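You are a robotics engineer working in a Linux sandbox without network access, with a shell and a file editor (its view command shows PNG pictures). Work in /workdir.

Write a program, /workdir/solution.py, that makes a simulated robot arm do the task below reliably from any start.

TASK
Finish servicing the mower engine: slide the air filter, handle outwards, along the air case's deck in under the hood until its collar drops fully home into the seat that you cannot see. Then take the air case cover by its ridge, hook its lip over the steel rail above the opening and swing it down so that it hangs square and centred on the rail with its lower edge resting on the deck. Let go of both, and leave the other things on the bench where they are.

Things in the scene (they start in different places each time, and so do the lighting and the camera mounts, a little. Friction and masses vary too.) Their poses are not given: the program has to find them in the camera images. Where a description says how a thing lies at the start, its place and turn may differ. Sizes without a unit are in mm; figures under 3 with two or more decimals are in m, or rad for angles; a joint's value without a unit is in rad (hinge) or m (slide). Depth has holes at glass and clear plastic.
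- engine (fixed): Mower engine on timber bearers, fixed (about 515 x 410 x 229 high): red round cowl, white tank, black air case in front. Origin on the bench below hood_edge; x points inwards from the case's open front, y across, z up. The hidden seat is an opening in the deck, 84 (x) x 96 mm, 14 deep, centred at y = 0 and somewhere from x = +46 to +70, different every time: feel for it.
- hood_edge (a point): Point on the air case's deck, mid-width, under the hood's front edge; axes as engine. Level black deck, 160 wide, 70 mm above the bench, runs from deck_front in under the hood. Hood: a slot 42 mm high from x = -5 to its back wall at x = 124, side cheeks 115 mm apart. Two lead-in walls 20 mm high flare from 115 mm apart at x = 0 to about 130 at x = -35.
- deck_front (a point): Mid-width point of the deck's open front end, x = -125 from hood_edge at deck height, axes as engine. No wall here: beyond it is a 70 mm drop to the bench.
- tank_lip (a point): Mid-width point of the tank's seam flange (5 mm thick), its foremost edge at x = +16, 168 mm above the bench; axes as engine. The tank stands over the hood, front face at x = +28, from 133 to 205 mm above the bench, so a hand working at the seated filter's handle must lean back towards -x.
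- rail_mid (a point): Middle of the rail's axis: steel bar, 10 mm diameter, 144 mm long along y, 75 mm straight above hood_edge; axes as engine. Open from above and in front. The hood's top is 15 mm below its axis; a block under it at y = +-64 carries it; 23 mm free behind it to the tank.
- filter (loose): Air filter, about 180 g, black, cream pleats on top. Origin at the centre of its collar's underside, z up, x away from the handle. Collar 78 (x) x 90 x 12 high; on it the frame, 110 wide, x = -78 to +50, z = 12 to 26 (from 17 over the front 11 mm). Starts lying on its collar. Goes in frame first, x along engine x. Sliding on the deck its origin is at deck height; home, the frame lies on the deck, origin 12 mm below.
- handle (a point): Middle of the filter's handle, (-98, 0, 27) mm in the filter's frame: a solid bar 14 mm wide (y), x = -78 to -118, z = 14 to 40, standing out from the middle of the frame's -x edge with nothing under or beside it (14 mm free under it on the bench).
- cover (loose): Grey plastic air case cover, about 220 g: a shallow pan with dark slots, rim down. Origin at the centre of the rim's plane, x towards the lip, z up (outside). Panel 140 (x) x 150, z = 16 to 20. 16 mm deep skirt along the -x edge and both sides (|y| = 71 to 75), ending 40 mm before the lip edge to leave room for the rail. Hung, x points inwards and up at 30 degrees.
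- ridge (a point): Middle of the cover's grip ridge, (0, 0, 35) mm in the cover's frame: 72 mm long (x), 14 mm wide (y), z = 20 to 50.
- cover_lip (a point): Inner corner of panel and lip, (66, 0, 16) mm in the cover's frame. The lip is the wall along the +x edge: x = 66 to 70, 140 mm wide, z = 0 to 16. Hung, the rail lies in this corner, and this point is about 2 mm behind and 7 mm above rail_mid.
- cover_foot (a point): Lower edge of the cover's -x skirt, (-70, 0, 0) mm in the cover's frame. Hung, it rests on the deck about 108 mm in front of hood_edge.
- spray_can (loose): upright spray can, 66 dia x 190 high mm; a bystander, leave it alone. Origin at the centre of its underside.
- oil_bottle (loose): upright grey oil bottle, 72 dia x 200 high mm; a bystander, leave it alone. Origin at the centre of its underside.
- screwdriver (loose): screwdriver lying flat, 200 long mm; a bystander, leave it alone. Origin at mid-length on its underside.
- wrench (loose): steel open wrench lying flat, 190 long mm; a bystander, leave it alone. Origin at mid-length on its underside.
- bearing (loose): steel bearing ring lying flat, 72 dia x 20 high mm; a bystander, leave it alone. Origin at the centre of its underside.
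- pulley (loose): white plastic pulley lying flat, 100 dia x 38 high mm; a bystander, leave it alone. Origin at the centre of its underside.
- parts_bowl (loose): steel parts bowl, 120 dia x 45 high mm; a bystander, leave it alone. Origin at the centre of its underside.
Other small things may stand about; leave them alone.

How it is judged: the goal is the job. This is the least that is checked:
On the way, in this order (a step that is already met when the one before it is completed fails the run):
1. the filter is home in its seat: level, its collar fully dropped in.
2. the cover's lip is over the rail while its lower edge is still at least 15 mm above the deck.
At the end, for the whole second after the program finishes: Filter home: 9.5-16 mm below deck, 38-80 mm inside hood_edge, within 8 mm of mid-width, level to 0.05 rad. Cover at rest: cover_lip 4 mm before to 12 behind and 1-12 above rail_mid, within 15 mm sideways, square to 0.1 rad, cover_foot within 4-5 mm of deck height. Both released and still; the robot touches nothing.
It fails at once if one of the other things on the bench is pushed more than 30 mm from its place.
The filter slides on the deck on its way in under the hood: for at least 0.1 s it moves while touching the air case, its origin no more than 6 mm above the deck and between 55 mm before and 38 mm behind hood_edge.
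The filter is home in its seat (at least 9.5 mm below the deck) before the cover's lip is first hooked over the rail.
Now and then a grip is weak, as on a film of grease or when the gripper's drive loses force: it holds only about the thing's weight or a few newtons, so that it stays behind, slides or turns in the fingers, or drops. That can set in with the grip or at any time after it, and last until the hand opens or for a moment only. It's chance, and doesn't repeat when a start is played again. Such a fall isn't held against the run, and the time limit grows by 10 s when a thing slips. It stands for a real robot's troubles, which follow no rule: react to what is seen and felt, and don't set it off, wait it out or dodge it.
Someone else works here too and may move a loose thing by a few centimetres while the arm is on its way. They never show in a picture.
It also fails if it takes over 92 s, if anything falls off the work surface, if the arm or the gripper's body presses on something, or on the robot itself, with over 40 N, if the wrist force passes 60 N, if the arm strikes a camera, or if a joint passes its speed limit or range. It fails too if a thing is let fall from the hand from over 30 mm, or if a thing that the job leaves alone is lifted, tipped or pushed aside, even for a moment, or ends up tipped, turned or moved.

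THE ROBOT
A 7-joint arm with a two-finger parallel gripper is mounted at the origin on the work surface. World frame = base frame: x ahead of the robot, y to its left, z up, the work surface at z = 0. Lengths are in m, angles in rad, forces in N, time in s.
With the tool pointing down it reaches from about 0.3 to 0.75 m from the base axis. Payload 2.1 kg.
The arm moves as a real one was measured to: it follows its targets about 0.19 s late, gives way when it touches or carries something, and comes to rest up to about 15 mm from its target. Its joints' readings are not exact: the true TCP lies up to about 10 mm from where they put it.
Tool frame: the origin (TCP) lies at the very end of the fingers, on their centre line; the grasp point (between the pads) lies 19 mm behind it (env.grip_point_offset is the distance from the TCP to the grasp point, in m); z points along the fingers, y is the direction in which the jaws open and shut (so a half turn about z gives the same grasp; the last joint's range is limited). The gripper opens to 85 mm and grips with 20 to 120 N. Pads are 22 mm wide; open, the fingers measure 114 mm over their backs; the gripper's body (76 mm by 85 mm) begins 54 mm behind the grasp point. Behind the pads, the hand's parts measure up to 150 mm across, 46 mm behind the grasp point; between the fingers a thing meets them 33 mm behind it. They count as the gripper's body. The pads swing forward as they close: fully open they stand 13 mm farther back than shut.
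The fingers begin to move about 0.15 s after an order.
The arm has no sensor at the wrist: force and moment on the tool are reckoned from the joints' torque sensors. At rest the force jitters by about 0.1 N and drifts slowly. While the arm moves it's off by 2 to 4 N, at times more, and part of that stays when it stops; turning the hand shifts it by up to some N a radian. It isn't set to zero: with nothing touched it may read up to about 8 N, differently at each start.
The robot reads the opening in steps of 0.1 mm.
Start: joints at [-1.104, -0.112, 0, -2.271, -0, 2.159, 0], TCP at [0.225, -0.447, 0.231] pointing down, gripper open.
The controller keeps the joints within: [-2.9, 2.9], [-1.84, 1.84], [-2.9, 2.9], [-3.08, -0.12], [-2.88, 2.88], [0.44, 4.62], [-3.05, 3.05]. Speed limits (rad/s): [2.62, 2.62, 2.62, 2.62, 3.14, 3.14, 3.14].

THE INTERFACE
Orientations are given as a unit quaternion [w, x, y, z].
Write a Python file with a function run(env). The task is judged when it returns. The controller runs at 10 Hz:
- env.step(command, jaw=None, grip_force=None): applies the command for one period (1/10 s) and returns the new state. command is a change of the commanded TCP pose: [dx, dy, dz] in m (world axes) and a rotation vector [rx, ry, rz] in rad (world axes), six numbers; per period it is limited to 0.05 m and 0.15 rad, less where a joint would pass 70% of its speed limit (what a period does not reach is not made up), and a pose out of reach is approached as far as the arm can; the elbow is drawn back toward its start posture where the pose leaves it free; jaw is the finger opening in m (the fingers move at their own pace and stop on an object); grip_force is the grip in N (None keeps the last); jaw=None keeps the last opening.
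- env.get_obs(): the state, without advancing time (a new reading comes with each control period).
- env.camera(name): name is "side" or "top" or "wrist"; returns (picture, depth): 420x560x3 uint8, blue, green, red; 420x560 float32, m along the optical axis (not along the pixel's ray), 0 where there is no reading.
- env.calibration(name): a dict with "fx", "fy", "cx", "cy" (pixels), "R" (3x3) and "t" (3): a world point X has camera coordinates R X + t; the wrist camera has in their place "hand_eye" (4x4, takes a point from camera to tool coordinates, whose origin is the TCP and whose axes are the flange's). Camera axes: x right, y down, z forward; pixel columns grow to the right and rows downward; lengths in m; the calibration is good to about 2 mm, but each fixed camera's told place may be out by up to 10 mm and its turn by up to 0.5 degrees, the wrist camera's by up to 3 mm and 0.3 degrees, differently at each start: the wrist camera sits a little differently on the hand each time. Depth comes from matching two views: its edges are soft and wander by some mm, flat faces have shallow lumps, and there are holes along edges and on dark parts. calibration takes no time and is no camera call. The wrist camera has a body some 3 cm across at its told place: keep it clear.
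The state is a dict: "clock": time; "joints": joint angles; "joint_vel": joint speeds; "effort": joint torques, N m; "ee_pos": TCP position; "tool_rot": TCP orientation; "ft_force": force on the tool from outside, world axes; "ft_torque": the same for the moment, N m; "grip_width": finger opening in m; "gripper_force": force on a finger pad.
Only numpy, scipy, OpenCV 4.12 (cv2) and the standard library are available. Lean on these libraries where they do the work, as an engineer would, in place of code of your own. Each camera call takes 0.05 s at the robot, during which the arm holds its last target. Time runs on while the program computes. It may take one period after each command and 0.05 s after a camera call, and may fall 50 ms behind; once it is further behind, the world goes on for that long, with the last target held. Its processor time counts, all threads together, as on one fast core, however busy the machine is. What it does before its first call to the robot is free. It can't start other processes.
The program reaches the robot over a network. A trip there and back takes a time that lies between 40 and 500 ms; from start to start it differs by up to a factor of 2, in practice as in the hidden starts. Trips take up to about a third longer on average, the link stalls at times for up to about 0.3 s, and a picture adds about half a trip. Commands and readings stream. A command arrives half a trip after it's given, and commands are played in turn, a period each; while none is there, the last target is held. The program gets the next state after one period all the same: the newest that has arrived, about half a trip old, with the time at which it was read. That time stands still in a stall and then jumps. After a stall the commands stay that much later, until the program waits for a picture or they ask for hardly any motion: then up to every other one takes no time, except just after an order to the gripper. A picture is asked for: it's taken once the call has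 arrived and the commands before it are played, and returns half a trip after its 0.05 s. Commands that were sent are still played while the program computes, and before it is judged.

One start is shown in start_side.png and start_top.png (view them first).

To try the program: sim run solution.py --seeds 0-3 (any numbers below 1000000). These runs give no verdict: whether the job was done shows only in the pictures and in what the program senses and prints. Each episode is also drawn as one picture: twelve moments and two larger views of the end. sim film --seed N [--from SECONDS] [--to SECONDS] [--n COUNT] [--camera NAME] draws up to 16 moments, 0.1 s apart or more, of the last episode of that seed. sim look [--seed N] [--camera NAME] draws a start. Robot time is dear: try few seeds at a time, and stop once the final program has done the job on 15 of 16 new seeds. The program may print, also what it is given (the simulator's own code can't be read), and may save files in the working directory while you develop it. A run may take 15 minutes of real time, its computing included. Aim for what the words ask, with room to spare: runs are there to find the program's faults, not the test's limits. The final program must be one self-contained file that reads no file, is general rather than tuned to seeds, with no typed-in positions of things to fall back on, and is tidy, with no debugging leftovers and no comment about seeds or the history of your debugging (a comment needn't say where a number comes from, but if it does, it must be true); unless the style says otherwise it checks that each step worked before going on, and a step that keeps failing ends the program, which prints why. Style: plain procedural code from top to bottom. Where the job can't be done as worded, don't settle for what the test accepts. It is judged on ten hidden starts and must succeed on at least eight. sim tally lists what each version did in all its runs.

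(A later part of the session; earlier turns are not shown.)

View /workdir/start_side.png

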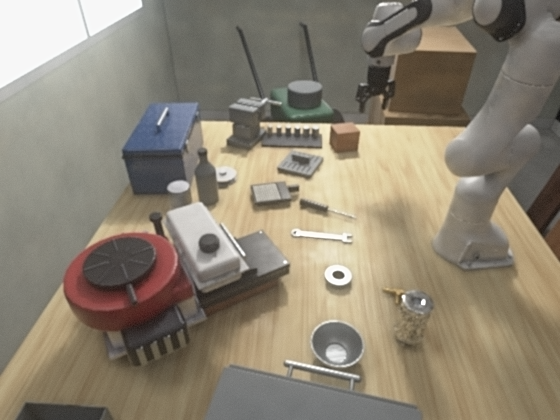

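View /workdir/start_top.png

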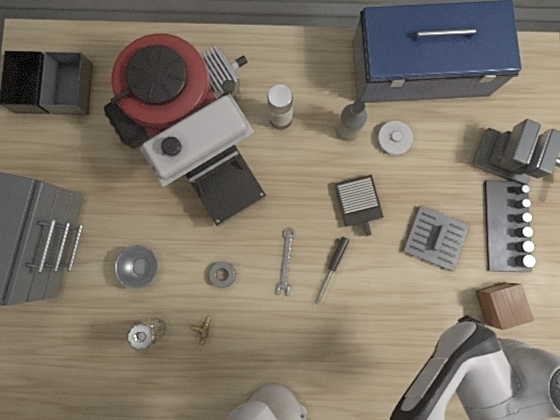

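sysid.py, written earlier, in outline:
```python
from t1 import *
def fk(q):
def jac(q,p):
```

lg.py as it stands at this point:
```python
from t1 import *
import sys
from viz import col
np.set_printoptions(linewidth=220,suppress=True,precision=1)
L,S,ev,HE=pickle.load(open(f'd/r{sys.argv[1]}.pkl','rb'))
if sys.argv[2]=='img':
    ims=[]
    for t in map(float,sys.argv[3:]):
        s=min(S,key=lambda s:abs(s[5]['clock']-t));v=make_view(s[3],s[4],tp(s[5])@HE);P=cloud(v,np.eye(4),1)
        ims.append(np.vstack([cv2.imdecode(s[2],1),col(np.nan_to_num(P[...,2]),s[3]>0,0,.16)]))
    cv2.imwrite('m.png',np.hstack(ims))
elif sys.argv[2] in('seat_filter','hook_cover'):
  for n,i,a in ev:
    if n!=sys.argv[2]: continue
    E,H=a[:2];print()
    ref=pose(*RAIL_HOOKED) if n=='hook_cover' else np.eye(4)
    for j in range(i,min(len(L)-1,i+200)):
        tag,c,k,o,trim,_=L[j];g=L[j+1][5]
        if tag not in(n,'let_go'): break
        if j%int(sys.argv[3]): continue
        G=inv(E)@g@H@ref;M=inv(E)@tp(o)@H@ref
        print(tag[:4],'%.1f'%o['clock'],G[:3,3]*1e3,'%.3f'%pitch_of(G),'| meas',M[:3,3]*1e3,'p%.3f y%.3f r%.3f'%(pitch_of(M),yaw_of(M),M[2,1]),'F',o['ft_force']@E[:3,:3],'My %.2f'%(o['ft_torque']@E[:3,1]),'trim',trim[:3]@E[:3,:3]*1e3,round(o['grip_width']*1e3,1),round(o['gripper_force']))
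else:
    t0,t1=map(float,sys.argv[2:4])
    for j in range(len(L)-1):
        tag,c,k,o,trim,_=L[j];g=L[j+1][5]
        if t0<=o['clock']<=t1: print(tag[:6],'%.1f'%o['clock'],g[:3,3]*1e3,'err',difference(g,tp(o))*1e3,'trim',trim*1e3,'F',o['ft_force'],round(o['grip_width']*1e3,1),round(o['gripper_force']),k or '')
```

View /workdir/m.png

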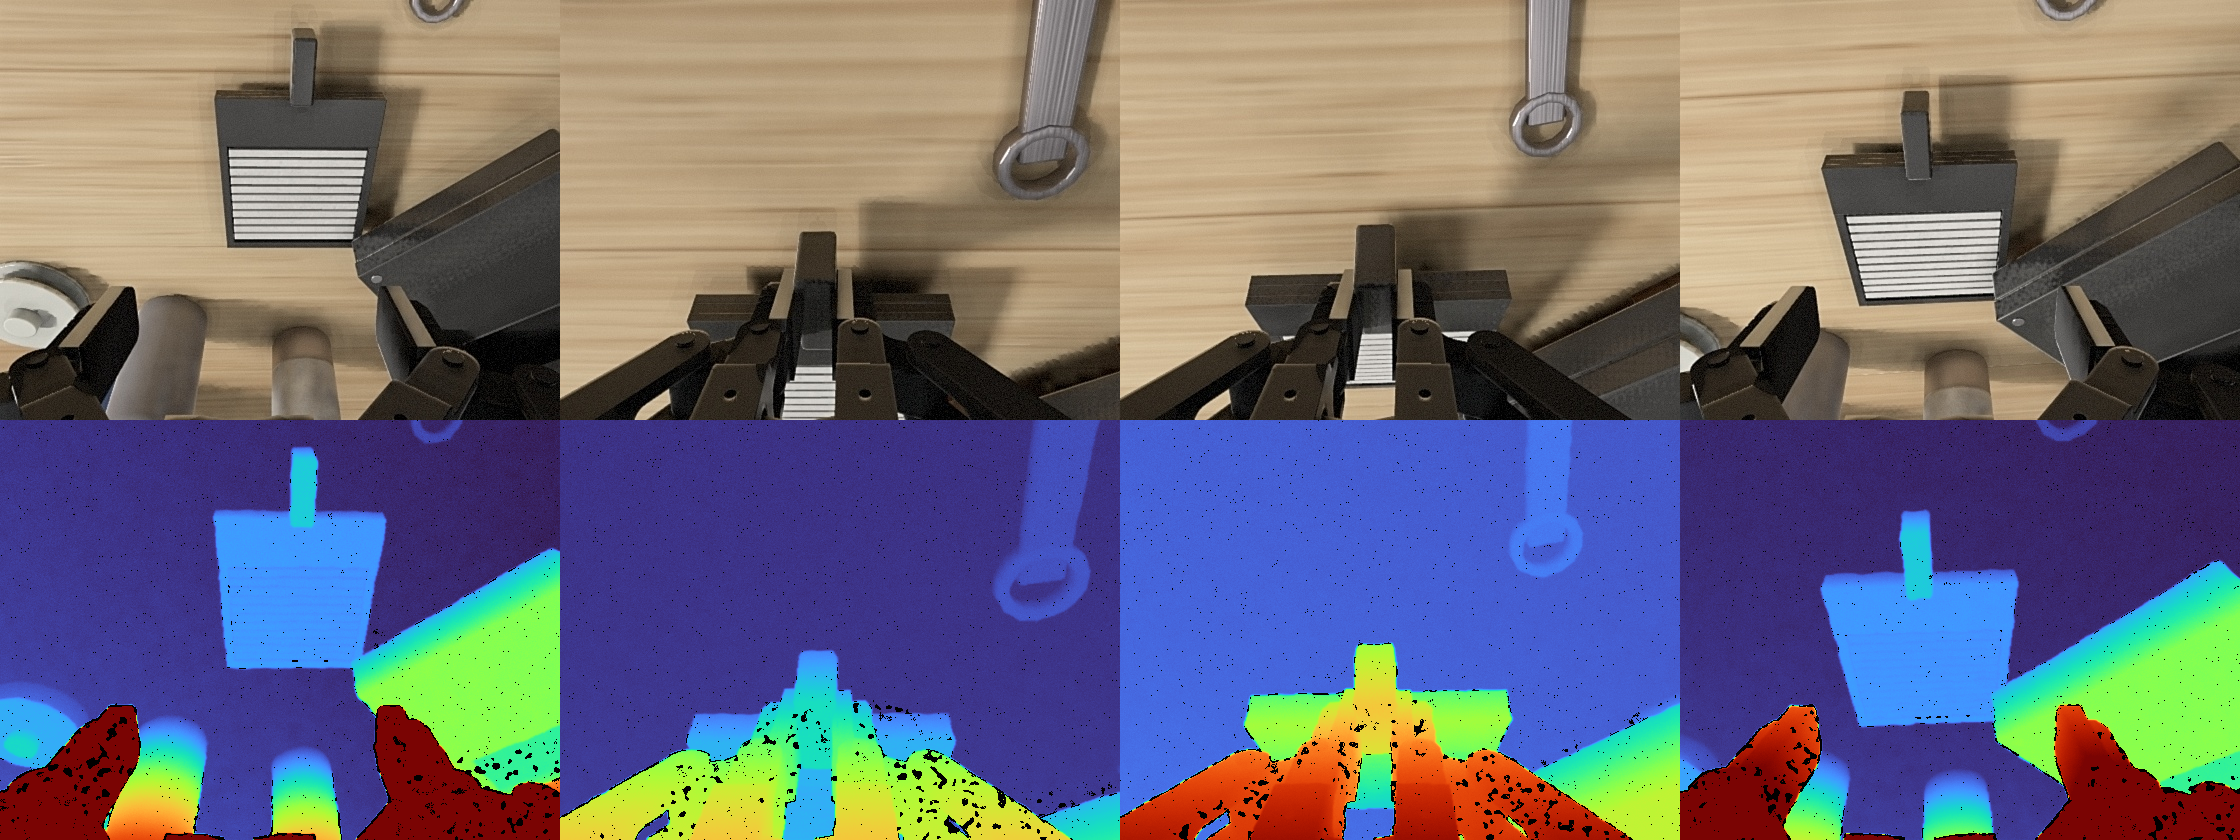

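```bash
cd /workdir; cat > s4.py <<'E'
from sysid import *
np.set_printoptions(linewidth=220,suppress=True,precision=2)
r=load('d/r8.pkl')
for T,o,tag in r[::2]:
    if 12.5<o['clock']<23.5: print(tag[:5],round(o['clock'],1),T[:3,3]*1e3,(T[:3,3]-o['ee_pos'])*1e3,o['joints'],np.linalg.svd(jac(o['joints'],o['ee_pos']))[1][-1].round(3))
q0=np.array([-1.104,-.112,0,-2.271,0,2.159,0])
def sim(r,k,it,lam,W=np.ones(7)):
    q=q0.copy();out=[]
    for T,o,tag in r:
        for i in range(it):
            F=fk(q)[-1]@pose(z=.2804);J=jac(q,F[:3,3]);Jp=J.T@np.linalg.inv(J@J.T+lam*np.eye(6))
            q=q+Jp@difference(T,F)+(np.eye(7)-np.linalg.pinv(J)@J)@(W*(q0-q))*k/it
        out.append(q)
    return np.array(out)
for f in('d/r8.pkl','d/r9.pkl'):
  r=load(f)[:190 if '8' in f else 400];Q=np.array([o['joints'] for T,o,_ in r])
  for k in (0,.02,.05,.1,.2,.4):
    for W in (np.ones(7),np.array([0,0,1,0,0,0,0.]),np.array([0,1,1,1,0,0,0.])):
      print(f,k,W,np.sqrt(((sim(r,k,2,1e-5,W)[:-3]-Q[3:])**2).mean(0)))
E
python3 s4.py
```

```text
carry 12.8 [513.84 -49.78  39.32] [ 4.78  1.19 12.13] [-0.3   0.29  0.21 -2.66  0.13  3.34 -0.24] 0.102
carry 13.0 [515.06 -49.76  51.95] [ 5.05  0.74 23.44] [-0.3   0.29  0.21 -2.66  0.12  3.34 -0.23] 0.101
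carry 13.3 [515.19 -49.8   69.53] [ 5.49 -0.99 34.82] [-0.3   0.26  0.21 -2.66  0.11  3.3  -0.22] 0.092
carry 13.5 [515.43 -49.89 102.19] [ 7.79 -1.94 63.08] [-0.33  0.24  0.23 -2.66  0.1   3.26 -0.21] 0.083
carry 13.8 [515.56 -49.93 119.78] [ 8.89 -3.72 58.59] [-0.47  0.17  0.37 -2.66  0.13  3.16 -0.22] 0.061
put_d 14.1 [514.02 -49.8  119.78] [ 5.84  5.19 17.99] [-0.52  0.04  0.44 -2.67  0.23  3.06 -0.29] 0.061
put_d 14.3 [513.49 -49.76 119.78] [ 5.41  5.53 13.25] [-0.52  0.02  0.44 -2.67  0.24  3.06 -0.29] 0.06
put_d 14.5 [513.28 -49.8  116.57] [5.93 4.87 9.94] [-0.49  0.02  0.42 -2.68  0.25  3.07 -0.3 ] 0.059
put_d 14.7 [512.72 -49.92 107.96] [5.64 4.7  1.57] [-0.47  0.02  0.39 -2.68  0.25  3.08 -0.3 ] 0.059
put_d 14.9 [511.91 -50.08  95.51] [ 5.63  4.09 -9.7 ] [-0.44  0.02  0.37 -2.69  0.25  3.09 -0.3 ] 0.056
put_d 14.9 [510.95 -50.28  80.74] [  4.96   3.71 -23.25] [-0.43  0.02  0.36 -2.69  0.25  3.1  -0.3 ] 0.054
put_d 15.3 [509.94 -50.49  65.2 ] [  6.41   0.45 -20.18] [-0.4   0.08  0.33 -2.7   0.25  3.15 -0.3 ] 0.043
put_d 15.5 [508.99 -50.69  50.43] [  5.96  -0.36 -25.73] [-0.38  0.11  0.32 -2.7   0.25  3.19 -0.3 ] 0.044
put_d 15.7 [508.18 -50.85  37.97] [  4.72  -0.77 -26.52] [-0.37  0.15  0.3  -2.7   0.24  3.24 -0.3 ] 0.052
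put_d 15.9 [507.62 -50.97  29.37] [  0.04   0.65 -31.34] [-0.36  0.18  0.29 -2.7   0.22  3.29 -0.3 ] 0.061
put_d 16.1 [507.6  -51.29  45.04] [ -3.35   1.89 -12.02] [-0.35  0.2   0.28 -2.69  0.21  3.33 -0.3 ] 0.072
put_d 16.3 [507.58 -51.62  60.71] [-4.34  3.32  8.56] [-0.34  0.22  0.26 -2.69  0.19  3.35 -0.29] 0.08
put_d 16.5 [507.58 -51.62  60.71] [-6.28  2.22  5.23] [-0.34  0.22  0.26 -2.69  0.17  3.34 -0.27] 0.077
put_d 16.7 [507.58 -51.62  60.71] [-5.36  0.7   3.38] [-0.34  0.2   0.26 -2.69  0.16  3.32 -0.25] 0.072
put_d 16.9 [507.58 -51.62  60.71] [-5.01  0.16  3.21] [-0.35  0.2   0.26 -2.69  0.15  3.32 -0.24] 0.071
let_g 17.1 [511.29 -51.74  58.34] [-1.3   0.11  0.9 ] [-0.35  0.2   0.26 -2.69  0.13  3.32 -0.23] 0.071
let_g 17.3 [512.58 -51.78  57.51] [-0.09  0.22  0.02] [-0.35  0.2   0.26 -2.69  0.12  3.32 -0.22] 0.071
let_g 17.5 [512.58 -51.78  57.51] [-0.18  0.64 -0.02] [-0.35  0.2   0.25 -2.69  0.11  3.32 -0.22] 0.071
let_g 17.7 [512.58 -51.78  57.51] [-0.18  1.54 -0.  ] [-0.35  0.2   0.25 -2.69  0.1   3.32 -0.21] 0.071
let_g 17.9 [508.45 -51.63  66.52] [-4.31  2.3   9.03] [-0.35  0.2   0.24 -2.69  0.08  3.32 -0.2 ] 0.072
let_g 18.1 [499.95 -51.31  85.07] [-12.97   1.93  27.54] [-0.34  0.2   0.24 -2.69  0.07  3.32 -0.19] 0.072
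let_g 18.3 [492.91 -51.04 100.44] [-20.9   -0.97  38.69] [-0.38  0.19  0.27 -2.69  0.04  3.31 -0.16] 0.066
let_g 18.5 [491.75 -51.   102.95] [-20.18  -6.38  24.06] [-0.61  0.14  0.5  -2.71 -0.    3.28 -0.13] 0.04
find 18.7 [491.75 -51.   115.58] [-16.21  -5.63  21.88] [-0.93  0.1   0.81 -2.73 -0.    3.25 -0.13] 0.022
find 18.9 [496.62 -51.15 126.36] [-6.3  -4.87 27.94] [-1.16  0.08  1.04 -2.75 -0.    3.23 -0.13] 0.016
find 19.1 [522.06 -51.93 159.64] [19.   -8.44 53.48] [-1.47  0.07  1.37 -2.75  0.06  3.22 -0.16] 0.012
find 19.3 [538.52 -52.43 181.17] [35.71 -8.72 69.18] [-1.82  0.06  1.72 -2.75  0.06  3.18 -0.17] 0.01
find 19.5 [538.52 -52.43 181.17] [20.29 -5.93 52.25] [-2.06  0.07  1.93 -2.67 -0.12  3.05 -0.03] 0.021
find 19.7 [538.52 -52.43 181.17] [ 1.33 -1.21 29.28] [-2.08  0.1   1.94 -2.6  -0.21  2.96  0.04] 0.034
find 19.9 [538.52 -52.43 181.17] [ 0.68  1.05 26.39] [-2.05  0.12  1.9  -2.59 -0.27  2.94  0.09] 0.036
find 20.1 [538.52 -52.43 181.17] [ 1.95  0.6  27.3 ] [-2.02  0.13  1.86 -2.59 -0.33  2.94  0.13] 0.037
find 20.3 [538.52 -52.43 181.17] [ 2.83 -0.3  27.96] [-1.99  0.15  1.83 -2.59 -0.37  2.93  0.16] 0.038
take 20.9 [537.11 -52.44 178.17] [ 2.07 -1.17 24.69] [-1.95  0.18  1.77 -2.58 -0.45  2.92  0.22] 0.043
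take 21.1 [527.65 -52.45 158.05] [-6.79 -0.67  5.97] [-1.94  0.18  1.75 -2.58 -0.46  2.92  0.22] 0.042
take 21.2 [513.36 -52.47 127.65] [-15.04  -0.24 -11.88] [-1.84  0.18  1.65 -2.6  -0.46  2.94  0.23] 0.037
take 21.4 [499.07 -52.49  97.25] [-15.17  -2.13 -13.88] [-1.57  0.16  1.36 -2.64 -0.46  3.03  0.23] 0.029
take 21.6 [489.61 -52.5   77.13] [-16.4   -2.33 -13.23] [-1.24  0.15  1.01 -2.66 -0.56  3.1   0.31] 0.029
take 21.9 [488.2  -52.5   74.13] [-10.51   0.09  -1.63] [-0.92  0.15  0.65 -2.66 -0.76  3.15  0.49] 0.029
take 22.0 [488.2  -52.5   74.13] [-7.15 -0.47  4.9 ] [-0.75  0.15  0.47 -2.66 -0.82  3.18  0.55] 0.028
take 22.2 [488.2  -52.5   74.13] [-7.84 -1.48  5.7 ] [-0.7   0.15  0.42 -2.66 -0.81  3.19  0.55] 0.027
take 22.4 [488.2  -52.5   74.13] [-9.64 -1.85  5.57] [-0.67  0.15  0.39 -2.66 -0.78  3.19  0.54] 0.028
take 22.6 [488.2  -52.5   74.13] [-11.6   -1.92   5.31] [-0.64  0.15  0.38 -2.66 -0.73  3.19  0.5 ] 0.029
take 23.0 [488.2  -52.5   74.13] [-12.2   -2.42   6.31] [-0.61  0.15  0.35 -2.67 -0.66  3.2   0.44] 0.03
take 23.2 [488.93 -52.37  69.26] [-11.52  -2.12   1.76] [-0.59  0.15  0.35 -2.67 -0.64  3.2   0.43] 0.03
take 23.4 [490.66 -52.06  57.65] [-9.33 -0.12 -8.34] [-0.52  0.15  0.27 -2.67 -0.62  3.21  0.41] 0.031
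d/r8.pkl 0 [1. 1. 1. 1. 1. 1. 1.] [0.29 0.11 0.26 0.03 0.32 0.06 0.23]
d/r8.pkl 0 [0. 0. 1. 0. 0. 0. 0.] [0.29 0.11 0.26 0.03 0.32 0.06 0.23]
d/r8.pkl 0 [0. 1. 1. 1. 0. 0. 0.] [0.29 0.11 0.26 0.03 0.32 0.06 0.23]
d/r8.pkl 0.02 [1. 1. 1. 1. 1. 1. 1.] [0.23 0.04 0.22 0.02 0.2  0.05 0.16]
d/r8.pkl 0.02 [0. 0. 1. 0. 0. 0. 0.] [0.45 0.08 0.42 0.02 0.27 0.05 0.2 ]
d/r8.pkl 0.02 [0. 1. 1. 1. 0. 0. 0.] [0.46 0.08 0.44 0.02 0.27 0.05 0.21]
d/r8.pkl 0.05 [1. 1. 1. 1. 1. 1. 1.] [0.24 0.06 0.24 0.03 0.24 0.06 0.19]
d/r8.pkl 0.05 [0. 0. 1. 0. 0. 0. 0.] [0.54 0.08 0.51 0.03 0.31 0.04 0.24]
d/r8.pkl 0.05 [0. 1. 1. 1. 0. 0. 0.] [0.57 0.08 0.54 0.03 0.33 0.04 0.27]
d/r8.pkl 0.1 [1. 1. 1. 1. 1. 1. 1.] [0.25 0.07 0.25 0.03 0.27 0.07 0.21]
d/r8.pkl 0.1 [0. 0. 1. 0. 0. 0. 0.] [0.57 0.08 0.55 0.03 0.33 0.04 0.26]
d/r8.pkl 0.1 [0. 1. 1. 1. 0. 0. 0.] [0.61 0.08 0.59 0.04 0.38 0.04 0.31]
d/r8.pkl 0.2 [1. 1. 1. 1. 1. 1. 1.] [0.25 0.08 0.25 0.03 0.29 0.08 0.23]
d/r8.pkl 0.2 [0. 0. 1. 0. 0. 0. 0.] [0.58 0.08 0.55 0.03 0.31 0.04 0.24]
d/r8.pkl 0.2 [0. 1. 1. 1. 0. 0. 0.] [0.64 0.08 0.62 0.04 0.41 0.04 0.34]
d/r8.pkl 0.4 [1. 1. 1. 1. 1. 1. 1.] [0.25 0.08 0.24 0.03 0.31 0.08 0.24]
d/r8.pkl 0.4 [0. 0. 1. 0. 0. 0. 0.] [0.59 0.08 0.57 0.04 0.31 0.04 0.25]
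d/r8.pkl 0.4 [0. 1. 1. 1. 0. 0. 0.] [0.66 0.08 0.64 0.07 0.53 0.05 0.45]
d/r9.pkl 0 [1. 1. 1. 1. 1. 1. 1.] [0.26 0.03 0.26 0.02 0.16 0.02 0.12]
d/r9.pkl 0 [0. 0. 1. 0. 0. 0. 0.] [0.26 0.03 0.26 0.02 0.16 0.02 0.12]
d/r9.pkl 0 [0. 1. 1. 1. 0. 0. 0.] [0.26 0.03 0.26 0.02 0.16 0.02 0.12]
d/r9.pkl 0.02 [1. 1. 1. 1. 1. 1. 1.] [0.43 0.04 0.43 0.03 0.28 0.03 0.21]
d/r9.pkl 0.02 [0. 0. 1. 0. 0. 0. 0.] [0.12 0.02 0.12 0.03 0.11 0.02 0.09]
d/r9.pkl 0.02 [0. 1. 1. 1. 0. 0. 0.] [0.12 0.02 0.12 0.03 0.11 0.02 0.09]
d/r9.pkl 0.05 [1. 1. 1. 1. 1. 1. 1.] [0.43 0.04 0.43 0.03 0.32 0.03 0.24]
d/r9.pkl 0.05 [0. 0. 1. 0. 0. 0. 0.] [0.14 0.02 0.14 0.03 0.14 0.02 0.11]
d/r9.pkl 0.05 [0. 1. 1. 1. 0. 0. 0.] [0.15 0.02 0.14 0.03 0.14 0.02 0.11]
d/r9.pkl 0.1 [1. 1. 1. 1. 1. 1. 1.] [0.43 0.04 0.43 0.03 0.35 0.03 0.27]
d/r9.pkl 0.1 [0. 0. 1. 0. 0. 0. 0.] [0.16 0.02 0.15 0.03 0.15 0.03 0.12]
d/r9.pkl 0.1 [0. 1. 1. 1. 0. 0. 0.] [0.16 0.02 0.16 0.03 0.16 0.03 0.12]
d/r9.pkl 0.2 [1. 1. 1. 1. 1. 1. 1.] [0.43 0.04 0.43 0.03 0.37 0.03 0.29]
d/r9.pkl 0.2 [0. 0. 1. 0. 0. 0. 0.] [0.18 0.02 0.17 0.03 0.16 0.03 0.13]
d/r9.pkl 0.2 [0. 1. 1. 1. 0. 0. 0.] [0.18 0.02 0.17 0.03 0.16 0.03 0.13]
d/r9.pkl 0.4 [1. 1. 1. 1. 1. 1. 1.] [0.44 0.04 0.43 0.03 0.38 0.03 0.3 ]
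d/r9.pkl 0.4 [0. 0. 1. 0. 0. 0. 0.] [0.19 0.02 0.19 0.04 0.17 0.03 0.13]
d/r9.pkl 0.4 [0. 1. 1. 1. 0. 0. 0.] [0.19 0.02 0.19 0.04 0.17 0.03 0.13]
```

```bash
cd /workdir; cat > s5.py <<'E'
from sysid import *
np.set_printoptions(linewidth=220,suppress=True,precision=3)
q0=np.array([-1.104,-.112,0,-2.271,0,2.159,0])
# null-space rate when the hand is nearly still
X=[];Y=[]
for f in ('d/r6.pkl','d/r7.pkl','d/r8.pkl','d/r9.pkl','d/ex4.pkl','d/ex5.pkl'):
    r=load(f)
    for i in range(8,len(r)-4,2):
        o=r[i][1];dt=r[i+3][1]['clock']-r[i-3][1]['clock']
        if abs(dt-.6)>.03 or norm(r[i+3][1]['ee_pos']-r[i-6][1]['ee_pos'])>.03: continue
        n=np.linalg.svd(jac(o['joints'],o['ee_pos']))[2][-1]
        X.append(n*(q0-o['joints']));Y.append(n@(r[i+3][1]['joints']-r[i-3][1]['joints'])/6)
X=np.array(X);Y=np.array(Y);b=np.linalg.lstsq(X,Y,rcond=None)[0];print(b,Y.std(),(Y-X@b).std())
for W in([0,0,1,0,0,0,0],[1]*7,[0,1,1,1,0,0,0],[0,1,1,1,1,1,0],[0,1,1,1,1,1,1],[0,0,1,0,1,0,0]):
    x=X@W;k=x@Y/(x@x);print(W,k,(Y-k*x).std())
for lean in(.0,.15,.28,.38):
    print('lean',lean)
    for z in(.18,.14,.1,.06,.02):
        row=[]
        for rr in np.arange(.36,.64,.04):
            q=np.array([0,.2,0,-2.4,0,2.6,0]);T=hand(rr,z,lean)
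            for i in range(8):
                F=fk(q)[-1]@pose(z=.2804);J=jac(q,F[:3,3]);q=q+np.linalg.pinv(J)@difference(T,F)
            row.append('%.3f(%5.2f %.2f)'%(np.linalg.svd(J)[1][-1],q[1],q[3]))
        print(z,*row)
E
python3 s5.py
```

```text
[ 0.    -0.13   0.074 -0.175  0.044  0.033  0.002] 0.009181897907369615 0.0023227149259640546
[0, 0, 1, 0, 0, 0, 0] 0.05275866540376586 0.007986035522480773
[1, 1, 1, 1, 1, 1, 1] 0.001665840709785995 0.009096954774393538
[0, 1, 1, 1, 0, 0, 0] 0.04092759289577758 0.0083553758911482
[0, 1, 1, 1, 1, 1, 0] 0.06035792789080929 0.0028235256261252163
[0, 1, 1, 1, 1, 1, 1] 0.025469288752162266 0.005384797304965555
[0, 0, 1, 0, 1, 0, 0] 0.050993833293522806 0.0035520780818432502
lean 0.0
0.18 0.197(-0.47 -2.77) 0.216(-0.34 -2.65) 0.222(-0.21 -2.53) 0.218(-0.10 -2.40) 0.210( 0.01 -2.27) 0.199( 0.12 -2.12) 0.185( 0.23 -1.97) 0.169( 0.35 -1.80)
0.14 0.189(-0.38 -2.81) 0.211(-0.25 -2.69) 0.222(-0.14 -2.57) 0.221(-0.03 -2.44) 0.213( 0.08 -2.30) 0.202( 0.18 -2.16) 0.188( 0.29 -2.00) 0.172( 0.40 -1.84)
0.1 0.183(-0.27 -2.84) 0.207(-0.15 -2.72) 0.222(-0.04 -2.59) 0.222( 0.06 -2.46) 0.215( 0.16 -2.32) 0.204( 0.25 -2.18) 0.191( 0.35 -2.02) 0.175( 0.46 -1.86)
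0.06 0.180(-0.13 -2.85) 0.205(-0.03 -2.73) 0.223( 0.06 -2.60) 0.223( 0.15 -2.47) 0.216( 0.24 -2.33) 0.205( 0.33 -2.19) 0.192( 0.43 -2.03) 0.176( 0.53 -1.87)
0.02 0.179( 0.02 -2.85) 0.199( 0.10 -2.72) 0.223( 0.18 -2.60) 0.224( 0.26 -2.46) 0.216( 0.34 -2.33) 0.205( 0.42 -2.18) 0.192( 0.51 -2.03) 0.176( 0.60 -1.86)
lean 0.15
0.18 0.170(-0.59 -2.90) 0.194(-0.44 -2.79) 0.214(-0.31 -2.67) 0.224(-0.19 -2.55) 0.220(-0.07 -2.42) 0.212( 0.04 -2.28) 0.201( 0.14 -2.14) 0.187( 0.25 -1.99)
0.14 0.160(-0.49 -2.95) 0.186(-0.34 -2.83) 0.209(-0.22 -2.71) 0.224(-0.10 -2.58) 0.223( 0.00 -2.45) 0.215( 0.11 -2.31) 0.204( 0.21 -2.17) 0.190( 0.31 -2.02)
0.1 0.154(-0.34 -2.97) 0.180(-0.22 -2.85) 0.205(-0.11 -2.73) 0.209(-0.00 -2.60) 0.222( 0.09 -2.47) 0.217( 0.19 -2.33) 0.206( 0.28 -2.19) 0.192( 0.38 -2.03)
0.06 0.152(-0.18 -2.98) 0.142(-0.08 -2.86) 0.149( 0.02 -2.73) 0.169( 0.11 -2.60) 0.195( 0.19 -2.47) 0.218( 0.28 -2.33) 0.207( 0.37 -2.19) 0.193( 0.46 -2.04)
0.02 0.039( 0.01 -2.96) 0.076( 0.08 -2.84) 0.114( 0.15 -2.72) 0.149( 0.23 -2.59) 0.182( 0.30 -2.46) 0.213( 0.38 -2.33) 0.207( 0.46 -2.18) 0.193( 0.54 -2.03)
lean 0.28
0.18 0.144(-0.69 -3.02) 0.169(-0.52 -2.91) 0.194(-0.37 -2.79) 0.215(-0.25 -2.67) 0.220(-0.13 -2.54) 0.220(-0.02 -2.41) 0.213( 0.09 -2.28) 0.201( 0.19 -2.13)
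0.14 0.134(-0.56 -3.06) 0.161(-0.40 -2.94) 0.187(-0.26 -2.82) 0.178(-0.15 -2.70) 0.176(-0.04 -2.57) 0.186( 0.06 -2.44) 0.205( 0.16 -2.30) 0.204( 0.26 -2.15)
0.1 0.129(-0.38 -3.08) 0.148(-0.25 -2.96) 0.123(-0.13 -2.83) 0.119(-0.03 -2.71) 0.133( 0.06 -2.58) 0.157( 0.15 -2.45) 0.185( 0.25 -2.31) 0.205( 0.34 -2.16)
0.06 0.082(-0.17 -3.08) 0.044(-0.08 -2.95) 0.045( 0.01 -2.83) 0.075( 0.10 -2.71) 0.109( 0.18 -2.58) 0.143( 0.26 -2.45) 0.175( 0.34 -2.31) 0.206( 0.42 -2.16)
0.02 0.074( 0.05 -3.05) 0.062( 0.11 -2.93) 0.070( 0.17 -2.81) 0.092( 0.23 -2.69) 0.119( 0.30 -2.56) 0.148( 0.37 -2.43) 0.178( 0.44 -2.29) 0.206( 0.51 -2.15)
lean 0.38
0.18 0.123(-0.75 -3.11) 0.149(-0.56 -2.99) 0.175(-0.41 -2.88) 0.182(-0.28 -2.76) 0.164(-0.16 -2.63) 0.160(-0.05 -2.50) 0.169( 0.06 -2.37) 0.188( 0.16 -2.23)
0.14 0.114(-0.59 -3.14) 0.142(-0.42 -3.02) 0.146(-0.28 -2.90) 0.119(-0.16 -2.78) 0.110(-0.06 -2.65) 0.119( 0.04 -2.52) 0.141( 0.14 -2.39) 0.169( 0.24 -2.25)
0.1 0.111(-0.38 -3.15) 0.101(-0.24 -3.03) 0.062(-0.13 -2.91) 0.046(-0.03 -2.78) 0.063( 0.06 -2.66) 0.093( 0.15 -2.53) 0.126( 0.23 -2.39) 0.158( 0.32 -2.25)
0.06 0.081(-0.13 -3.14) 0.054(-0.04 -3.02) 0.035( 0.03 -2.90) 0.043( 0.11 -2.77) 0.069( 0.18 -2.65) 0.098( 0.26 -2.52) 0.129( 0.33 -2.38) 0.159( 0.41 -2.24)
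0.02 0.122( 0.12 -3.09) 0.116( 0.16 -2.98) 0.108( 0.21 -2.87) 0.105( 0.26 -2.75) 0.112( 0.32 -2.62) 0.126( 0.38 -2.50) 0.146( 0.44 -2.36) 0.170( 0.51 -2.22)
```

```bash
cd /workdir; python3 lg.py 8 15 17.5 | cut -c1-32,125-200; python3 lg.py 9 seat_filter 2;  python3 lg.py 9 hook_cover 3
```

```text
put_do 15.2 [507.4 -51.   73.1] -0.4] 11.5 98 
put_do 15.3 [507.4 -51.   65.3] -0.5] 11.5 98 
put_do 15.4 [507.4 -51.   57.7] -0.3] 11.5 98 
put_do 15.5 [507.4 -51.   50.5] -2.2] 11.5 98 
put_do 15.6 [507.4 -51.   43.9] -0.4] 11.5 98 
put_do 15.7 [507.4 -51.   38. ]  5.3] 11.5 98 
put_do 15.8 [507.4 -51.   33.1]  7. ] 11.5 98 
put_do 15.9 [507.6 -51.   29.4]  8.7] 11.5 99 
put_do 16.0 [507.6 -51.1  34.3] 9 
put_do 16.1 [507.6 -51.3  45. ] 9 
put_do 16.2 [507.6 -51.5  55.8] 
put_do 16.3 [507.6 -51.6  60.7] 
put_do 16.4 [507.6 -51.6  60.7] 
put_do 16.5 [507.6 -51.6  60.7] 
put_do 16.6 [507.6 -51.6  60.7] 
put_do 16.7 [507.6 -51.6  60.7] 
put_do 16.8 [507.6 -51.6  60.7] 
put_do 16.9 [507.6 -51.6  60.7] 
let_go 17.0 [508.9 -51.7  59.9] 
let_go 17.1 [511.3 -51.7  58.3] 
let_go 17.2 [512.6 -51.8  57.5] 
let_go 17.3 [512.6 -51.8  57.5] w': 0.045}
let_go 17.4 [512.6 -51.8  57.5] w': 0.045}
let_go 17.5 [512.6 -51.8  57.5] w': 0.045}

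seat 16.7 [-97.4  -0.   22.5] -0.013 | meas [-108.9    3.9   21.9] p-0.014 y0.009 r0.006 F [-1.5  0.4 -4.6] My 0.73 trim [0. 0. 0.] 11.8 99
seat 16.8 [-92.6  -0.   12.4] -0.037 | meas [-108.6    3.    21.1] p-0.016 y0.009 r0.005 F [-2.   0.  -4.7] My 0.75 trim [0. 0. 0.] 11.8 99
seat 17.1 [-90.   -0.    6.9] -0.050 | meas [-104.3    1.2   12.9] p-0.034 y0.009 r-0.001 F [-1.4  1.1 -4.6] My 0.74 trim [0. 0. 0.] 11.8 99
seat 17.3 [-90.   -0.    6.9] -0.050 | meas [-100.4    0.9    7. ] p-0.045 y0.008 r-0.003 F [-0.9  1.6 -3.7] My 0.73 trim [0. 0. 0.] 11.8 99
seat 17.5 [-90.   -0.    6.9] -0.050 | meas [-97.5   0.6   2.5] p-0.051 y0.007 r-0.001 F [-0.8  0.8 -4.1] My 0.53 trim [0. 0. 0.] 11.8 99
seat 17.7 [-90.   -0.    6.9] -0.050 | meas [-96.3   0.1   2.9] p-0.050 y0.006 r-0.002 F [-0.8  0.5 -4.7] My 0.68 trim [0. 0. 0.] 11.8 99
seat 17.9 [-90.   -0.    6.9] -0.050 | meas [-96.2   0.1   2.8] p-0.050 y0.007 r-0.003 F [-1.2  0.8 -4.3] My 0.63 trim [6.3 0.4 4.1] 11.8 99
seat 18.1 [-90.   -0.    6.9] -0.050 | meas [-93.2   0.2   4.8] p-0.050 y0.002 r-0.001 F [-0.6  1.3 -4.4] My 0.72 trim [6.3 0.4 4.1] 11.8 99
seat 18.3 [-90.   -0.    6.9] -0.050 | meas [-90.    0.5   7.1] p-0.048 y0.001 r0.000 F [-0.   1.9 -3.2] My 0.73 trim [6.3 0.4 4.1] 11.8 99
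seat 18.5 [-85.    0.    5.3] -0.050 | meas [-90.1   0.2   6.6] p-0.049 y0.000 r-0.000 F [-0.3  2.3 -3.5] My 0.76 trim [6.3 0.4 4.1] 11.8 99
seat 18.7 [-75.    0.    2.1] -0.050 | meas [-89.9   0.1   6.2] p-0.050 y-0.000 r-0.001 F [-0.6  1.9 -3.7] My 0.79 trim [6.3 0.4 4.1] 11.8 99
seat 18.9 [-65.   -0.   -1.2] -0.050 | meas [-83.5   0.7   5.6] p-0.049 y0.000 r-0.001 F [-0.4  2.1 -4.2] My 0.75 trim [6.3 0.4 4.1] 11.8 99
seat 19.0 [-55.    0.   -4.4] -0.050 | meas [-81.6   0.9   5.2] p-0.049 y0.000 r-0.001 F [-0.9  2.8 -4.2] My 0.72 trim [6.3 0.4 4.1] 11.8 99
seat 19.3 [-45.    0.   -6.2] -0.050 | meas [-62.3   0.7   2.1] p-0.044 y-0.000 r-0.000 F [-0.4  1.1 -2.6] My 0.53 trim [6.3 0.4 4.1] 11.8 99
seat 19.5 [-35.    0.   -6.4] -0.050 | meas [-51.6   0.3   1.6] p-0.040 y-0.001 r-0.001 F [-2.   1.1 -2. ] My 0.34 trim [6.3 0.4 4.1] 11.8 99
seat 19.7 [-25.   -0.   -6.7] -0.050 | meas [-40.9   0.2   1.4] p-0.037 y-0.001 r-0.001 F [-2.6 -0.1 -1.7] My 0.31 trim [6.3 0.4 4.1] 11.8 99
seat 19.9 [-15.   -0.   -6.9] -0.050 | meas [-30.8   0.3   1.3] p-0.036 y-0.001 r0.000 F [-1.   1.3 -3.1] My 0.36 trim [6.3 0.4 4.1] 11.8 99
seat 20.1 [-5.   0.  -7.6] -0.050 | meas [-20.9   0.5   1. ] p-0.037 y-0.001 r0.001 F [-2.6  0.8 -2.4] My 0.33 trim [6.3 0.4 4.1] 11.8 99
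seat 20.3 [ 5.   0.  -8.8] -0.050 | meas [-11.    0.7   0.6] p-0.037 y-0.000 r0.002 F [-2.4  1.2 -1.7] My 0.36 trim [6.3 0.4 4.1] 11.8 99
seat 20.5 [ 15.   0. -10.] -0.050 | meas [-1.   0.8  0.2] p-0.036 y0.000 r0.002 F [-2.8  0.4 -2.2] My 0.33 trim [6.3 0.4 4.1] 11.8 99
seat 20.7 [ 25.    0.  -11.1] -0.050 | meas [ 9.6  0.8 -0.1] p-0.035 y0.000 r0.003 F [-2.3  0.6 -1.4] My 0.33 trim [6.3 0.4 4.1] 11.8 99
seat 20.9 [ 35.   -0.  -12.3] -0.050 | meas [19.8  0.8 -0.5] p-0.034 y0.001 r0.003 F [-2.2  2.3 -0.2] My 0.34 trim [6.3 0.4 4.1] 11.8 99
seat 21.1 [ 43.   -0.  -13.2] -0.050 | meas [30.   0.8 -0.8] p-0.033 y0.001 r0.003 F [-1.6  1.8 -0.5] My 0.35 trim [6.3 0.4 4.1] 11.8 99
seat 21.3 [ 49.   -0.  -13.9] -0.050 | meas [40.   0.8 -1.1] p-0.032 y0.001 r0.004 F [-1.3  1.3 -0.3] My 0.34 trim [6.3 0.4 4.1] 11.8 99
seat 21.5 [ 55.    0.  -14.1] -0.050 | meas [47.5  0.6 -1.4] p-0.031 y0.001 r0.004 F [-2.1  0.8  0.6] My 0.30 trim [6.3 0.4 4.1] 11.8 99
seat 21.7 [ 61.    0.  -14.1] -0.050 | meas [53.7  0.5 -1.5] p-0.030 y0.001 r0.004 F [-2.8  0.7  1.3] My 0.31 trim [6.3 0.4 4.1] 11.8 99
seat 21.9 [ 67.    0.  -14.1] -0.050 | meas [57.7  1.2 -4.7] p-0.038 y0.002 r0.007 F [-0.9 -1.1 -3.4] My 0.74 trim [6.3 0.4 4.1] 11.8 98
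seat 22.1 [ 73.   -0.  -14.1] -0.050 | meas [ 62.8   2.  -10.3] p-0.042 y0.003 r0.008 F [-0.1  1.  -1.6] My 0.51 trim [6.3 0.4 4.1] 11.8 99
seat 22.3 [ 79.   -0.  -14.1] -0.050 | meas [ 62.8   2.  -10.8] p-0.052 y0.003 r0.010 F [-8.6  2.4  1.5] My 1.79 trim [6.3 0.4 4.1] 11.8 99
seat 22.5 [ 74.8  -0.  -15.9] -0.041 | meas [ 62.8   1.9 -10.5] p-0.061 y0.003 r0.011 F [-12.3   1.1   1.2] My 2.34 trim [6.3 0.4 4.1] 11.8 100
seat 22.7 [ 67.    0.  -19.2] -0.025 | meas [ 62.7   1.9 -10.6] p-0.065 y0.003 r0.011 F [-12.    0.6   1.5] My 2.18 trim [6.3 0.4 4.1] 11.8 100
seat 22.9 [ 62.8  -0.  -21. ] -0.017 | meas [ 62.5   1.7 -11.1] p-0.063 y0.002 r0.010 F [-10.    1.9   3. ] My 1.69 trim [6.3 0.4 4.1] 11.8 100
seat 23.1 [ 62.8  -0.  -21. ] -0.017 | meas [ 62.6   1.6 -12.3] p-0.043 y0.000 r0.004 F [-7.4  2.3  4. ] My 0.88 trim [6.3 0.4 4.1] 11.8 99
seat 23.3 [ 62.8  -0.  -21. ] -0.017 | meas [ 62.8   1.7 -12.5] p-0.033 y-0.001 r0.001 F [-6.4  2.8  3.7] My 0.82 trim [6.3 0.4 4.1] 11.8 99
let_ 23.6 [ 67.4   0.3 -15.8] -0.021 | meas [ 62.8   1.7 -12.5] p-0.033 y-0.001 r0.000 F [-6.5  2.9  3.9] My 0.86 trim [0. 0. 0.] 11.8 99
let_ 23.8 [ 62.8   1.7 -12.5] -0.033 | meas [ 62.8   1.7 -12.5] p-0.033 y-0.001 r0.000 F [-6.6  2.9  4.1] My 0.86 trim [0. 0. 0.] 11.8 99
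let_ 24.1 [ 62.8   1.7 -12.5] -0.033 | meas [ 62.8   1.7 -12.5] p-0.033 y-0.001 r0.000 F [-5.1  2.8  3.9] My 0.55 trim [0. 0. 0.] 12.4 74
let_ 24.2 [ 62.8   1.7 -12.5] -0.033 | meas [ 62.7   1.7 -12.8] p-0.033 y-0.001 r0.001 F [-0.4  1.1 -0.1] My 0.48 trim [0. 0. 0.] 40.1 0
let_ 24.4 [61.9  1.7 -9.9] -0.033 | meas [ 62.7   1.7 -12.8] p-0.033 y-0.001 r0.001 F [-0.4  0.7 -0.2] My 0.47 trim [0. 0. 0.] 45.0 0
let_ 24.6 [56.2  1.7  6.1] -0.033 | meas [ 62.7   1.7 -12.8] p-0.033 y-0.001 r0.001 F [-0.7  0.4 -0.1] My 0.47 trim [0. 0. 0.] 45.0 0
let_ 24.8 [49.4  1.7 25.3] -0.033 | meas [64.4  1.  -7.4] p-0.027 y-0.001 r-0.001 F [-0.8  1.4 -2.9] My 0.42 trim [0. 0. 0.] 45.0 0
let_ 25.0 [46.1  1.7 34.6] -0.033 | meas [63.5 -0.2 10.8] p-0.021 y-0.001 r-0.003 F [-0.2  1.5 -4.7] My 0.38 trim [0. 0. 0.] 45.0 0

hook 37.1 [-30.5   0.   97.6] 0.262 | meas [-44.3   1.5  90.1] p0.238 y0.017 r-0.005 F [ 0.7  2.2 -5. ] My 0.45 trim [0. 0. 0.] 11.9 99
hook 37.4 [-16.1   0.   98.6] 0.262 | meas [-39.1   0.9  89.7] p0.241 y0.017 r-0.004 F [-0.8  2.6 -4.7] My 0.55 trim [0. 0. 0.] 11.9 99
hook 37.6 [-1.8 -0.  99.6] 0.262 | meas [-30.6   0.6  91.8] p0.249 y0.016 r-0.003 F [-1.6 -0.9 -3.7] My 0.51 trim [0. 0. 0.] 11.9 99
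hook 38.0 [-0.4 -0.  99.7] 0.262 | meas [-11.6   1.3  92.4] p0.262 y0.013 r-0.000 F [-1.8  1.6 -4.3] My 0.51 trim [0. 0. 0.] 11.9 99
hook 38.3 [-0.4 -0.  99.7] 0.262 | meas [-6.7  0.7 92.6] p0.264 y0.013 r-0.001 F [-1.6  0.7 -5.5] My 0.49 trim [0. 0. 0.] 11.9 99
hook 38.6 [-0.4 -0.  99.7] 0.262 | meas [-6.4  0.4 92.5] p0.263 y0.014 r-0.002 F [-1.7  0.7 -5.4] My 0.48 trim [6.  0.3 7.3] 11.9 99
hook 38.9 [-0.4 -0.  99.7] 0.262 | meas [-3.   0.2 97.1] p0.262 y0.003 r0.000 F [-1.   1.3 -5.4] My 0.48 trim [6.  0.3 7.3] 11.9 99
hook 39.2 [-0.4 -0.  99.7] 0.262 | meas [ -0.2   0.3 100.7] p0.263 y0.000 r0.000 F [-1.2  1.6 -6.5] My 0.49 trim [6.  0.3 7.3] 11.9 99
hook 39.5 [ 0.9 -0.  94.9] 0.262 | meas [-0.6 -0.2 99.4] p0.261 y-0.000 r-0.000 F [-1.3 -0.  -6.5] My 0.48 trim [6.  0.3 7.3] 11.9 99
hook 39.8 [ 3.7 -0.  84.3] 0.262 | meas [-0.8 -0.  97.6] p0.258 y0.000 r-0.001 F [-1.3  1.5 -5.1] My 0.48 trim [6.  0.3 7.3] 11.9 99
hook 40.1 [ 6.6  0.  73.7] 0.262 | meas [-1.4  0.6 87.9] p0.246 y0.000 r0.002 F [-0.2  0.8 -5.5] My 0.51 trim [6.  0.3 7.3] 11.9 99
hook 40.4 [ 7.9 -0.  68.8] 0.262 | meas [-0.2  1.  77.1] p0.238 y0.000 r0.004 F [ 0.4  0.7 -5.3] My 0.52 trim [6.  0.3 7.3] 11.9 99
hook 40.7 [ 7.9 -0.  68.8] 0.262 | meas [ 3.7  0.  76. ] p0.246 y0.000 r0.002 F [-3.7  2.5 -2. ] My 0.39 trim [6.  0.3 7.3] 11.9 100
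hook 41.3 [ 7.  -0.  68.6] 0.262 | meas [ 4.  -0.1 76. ] p0.247 y0.001 r0.001 F [-3.4  2.8 -2.1] My 0.43 trim [6.  0.3 7.3] 11.9 100
hook 41.6 [-1.7  0.  66.7] 0.259 | meas [ 4.  -0.2 76. ] p0.247 y0.001 r0.000 F [-3.2  3.1 -2.5] My 0.39 trim [6.  0.3 7.3] 11.9 100
hook 41.9 [-7.9  0.  65.3] 0.258 | meas [ 3.9 -0.3 75.4] p0.250 y0.000 r-0.001 F [-4.6  3.9  1.4] My 0.18 trim [6.  0.3 7.3] 11.9 100
hook 42.2 [-7.9  0.  65.3] 0.258 | meas [ 3.8 -0.4 75.5] p0.255 y0.001 r-0.002 F [-2.9  3.7  1.2] My -0.04 trim [6.  0.3 7.3] 11.9 100
hook 42.5 [-0.4  0.  68.1] 0.258 | meas [ 3.8 -0.5 75.5] p0.255 y0.001 r-0.003 F [-2.8  3.8  1.5] My -0.03 trim [6.  0.3 7.3] 11.9 100
hook 42.8 [ 0.1 -0.  67.9] 0.320 | meas [ 5.  -1.1 76.1] p0.262 y-0.001 r-0.004 F [-4.3  3.  -0.7] My 0.48 trim [6.  0.3 7.3] 11.9 100
hook 43.1 [ 0.6  0.  67.7] 0.383 | meas [ 9.  -3.2 77.5] p0.320 y-0.017 r-0.002 F [-6.1  2.   4.5] My 0.66 trim [6.  0.3 7.3] 11.9 101
hook 43.4 [ 1.1  0.  67.5] 0.445 | meas [ 9.3 -2.6 78.3] p0.386 y-0.018 r-0.001 F [-4.5  1.   5.6] My 0.78 trim [6.  0.3 7.3] 11.9 101
hook 43.7 [ 1.6 -0.  67.3] 0.508 | meas [ 9.  -1.8 79.4] p0.451 y-0.021 r0.002 F [-2.1  0.7  1.8] My 0.40 trim [6.  0.3 7.3] 11.9 100
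hook 44.0 [ 2.   0.  67.2] 0.549 | meas [ 8.4 -1.2 79.6] p0.510 y-0.024 r0.005 F [-3.2  0.6  1.7] My 0.25 trim [6.  0.3 7.3] 11.9 100
hook 44.3 [ 2.   0.  67.2] 0.549 | meas [ 7.9 -1.  79.6] p0.536 y-0.023 r0.006 F [-3.3  0.6  2.3] My 0.33 trim [6.  0.3 7.3] 11.9 100
let_ 44.6 [ 8.  -0.7 75.8] 0.546 | meas [ 7.8 -0.9 79.6] p0.541 y-0.025 r0.007 F [-2.9  0.7  1.8] My 0.45 trim [0. 0. 0.] 11.9 100
let_ 44.9 [ 7.9 -0.9 79.7] 0.540 | meas [ 7.6 -1.  79.5] p0.541 y-0.026 r0.009 F [-3.2  1.4  1.4] My 0.51 trim [0. 0. 0.] 11.9 100
let_ 45.2 [ 7.9 -0.9 79.7] 0.540 | meas [ 7.6 -1.  79.5] p0.541 y-0.026 r0.008 F [-1.1  0.6 -1.3] My 0.76 trim [0. 0. 0.] 14.3 1
let_ 45.5 [ 2.8 -0.9 88.2] 0.540 | meas [ 7.6 -0.9 79.4] p0.541 y-0.026 r0.009 F [-0.6  1.1 -1.4] My 0.66 trim [0. 0. 0.] 45.0 0
let_ 45.8 [-12.6  -0.7 114.1] 0.540 | meas [ 7.6 -1.5 79.7] p0.541 y-0.026 r0.008 F [-0.3  1.2 -2.2] My 0.70 trim [0. 0. 0.] 45.0 0
let_ 46.1 [-17.7  -0.7 122.6] 0.540 | meas [ 4.  -3.7 96.4] p0.550 y-0.026 r0.007 F [ 0.8  0.4 -3.7] My 0.65 trim [0. 0. 0.] 45.0 0
```

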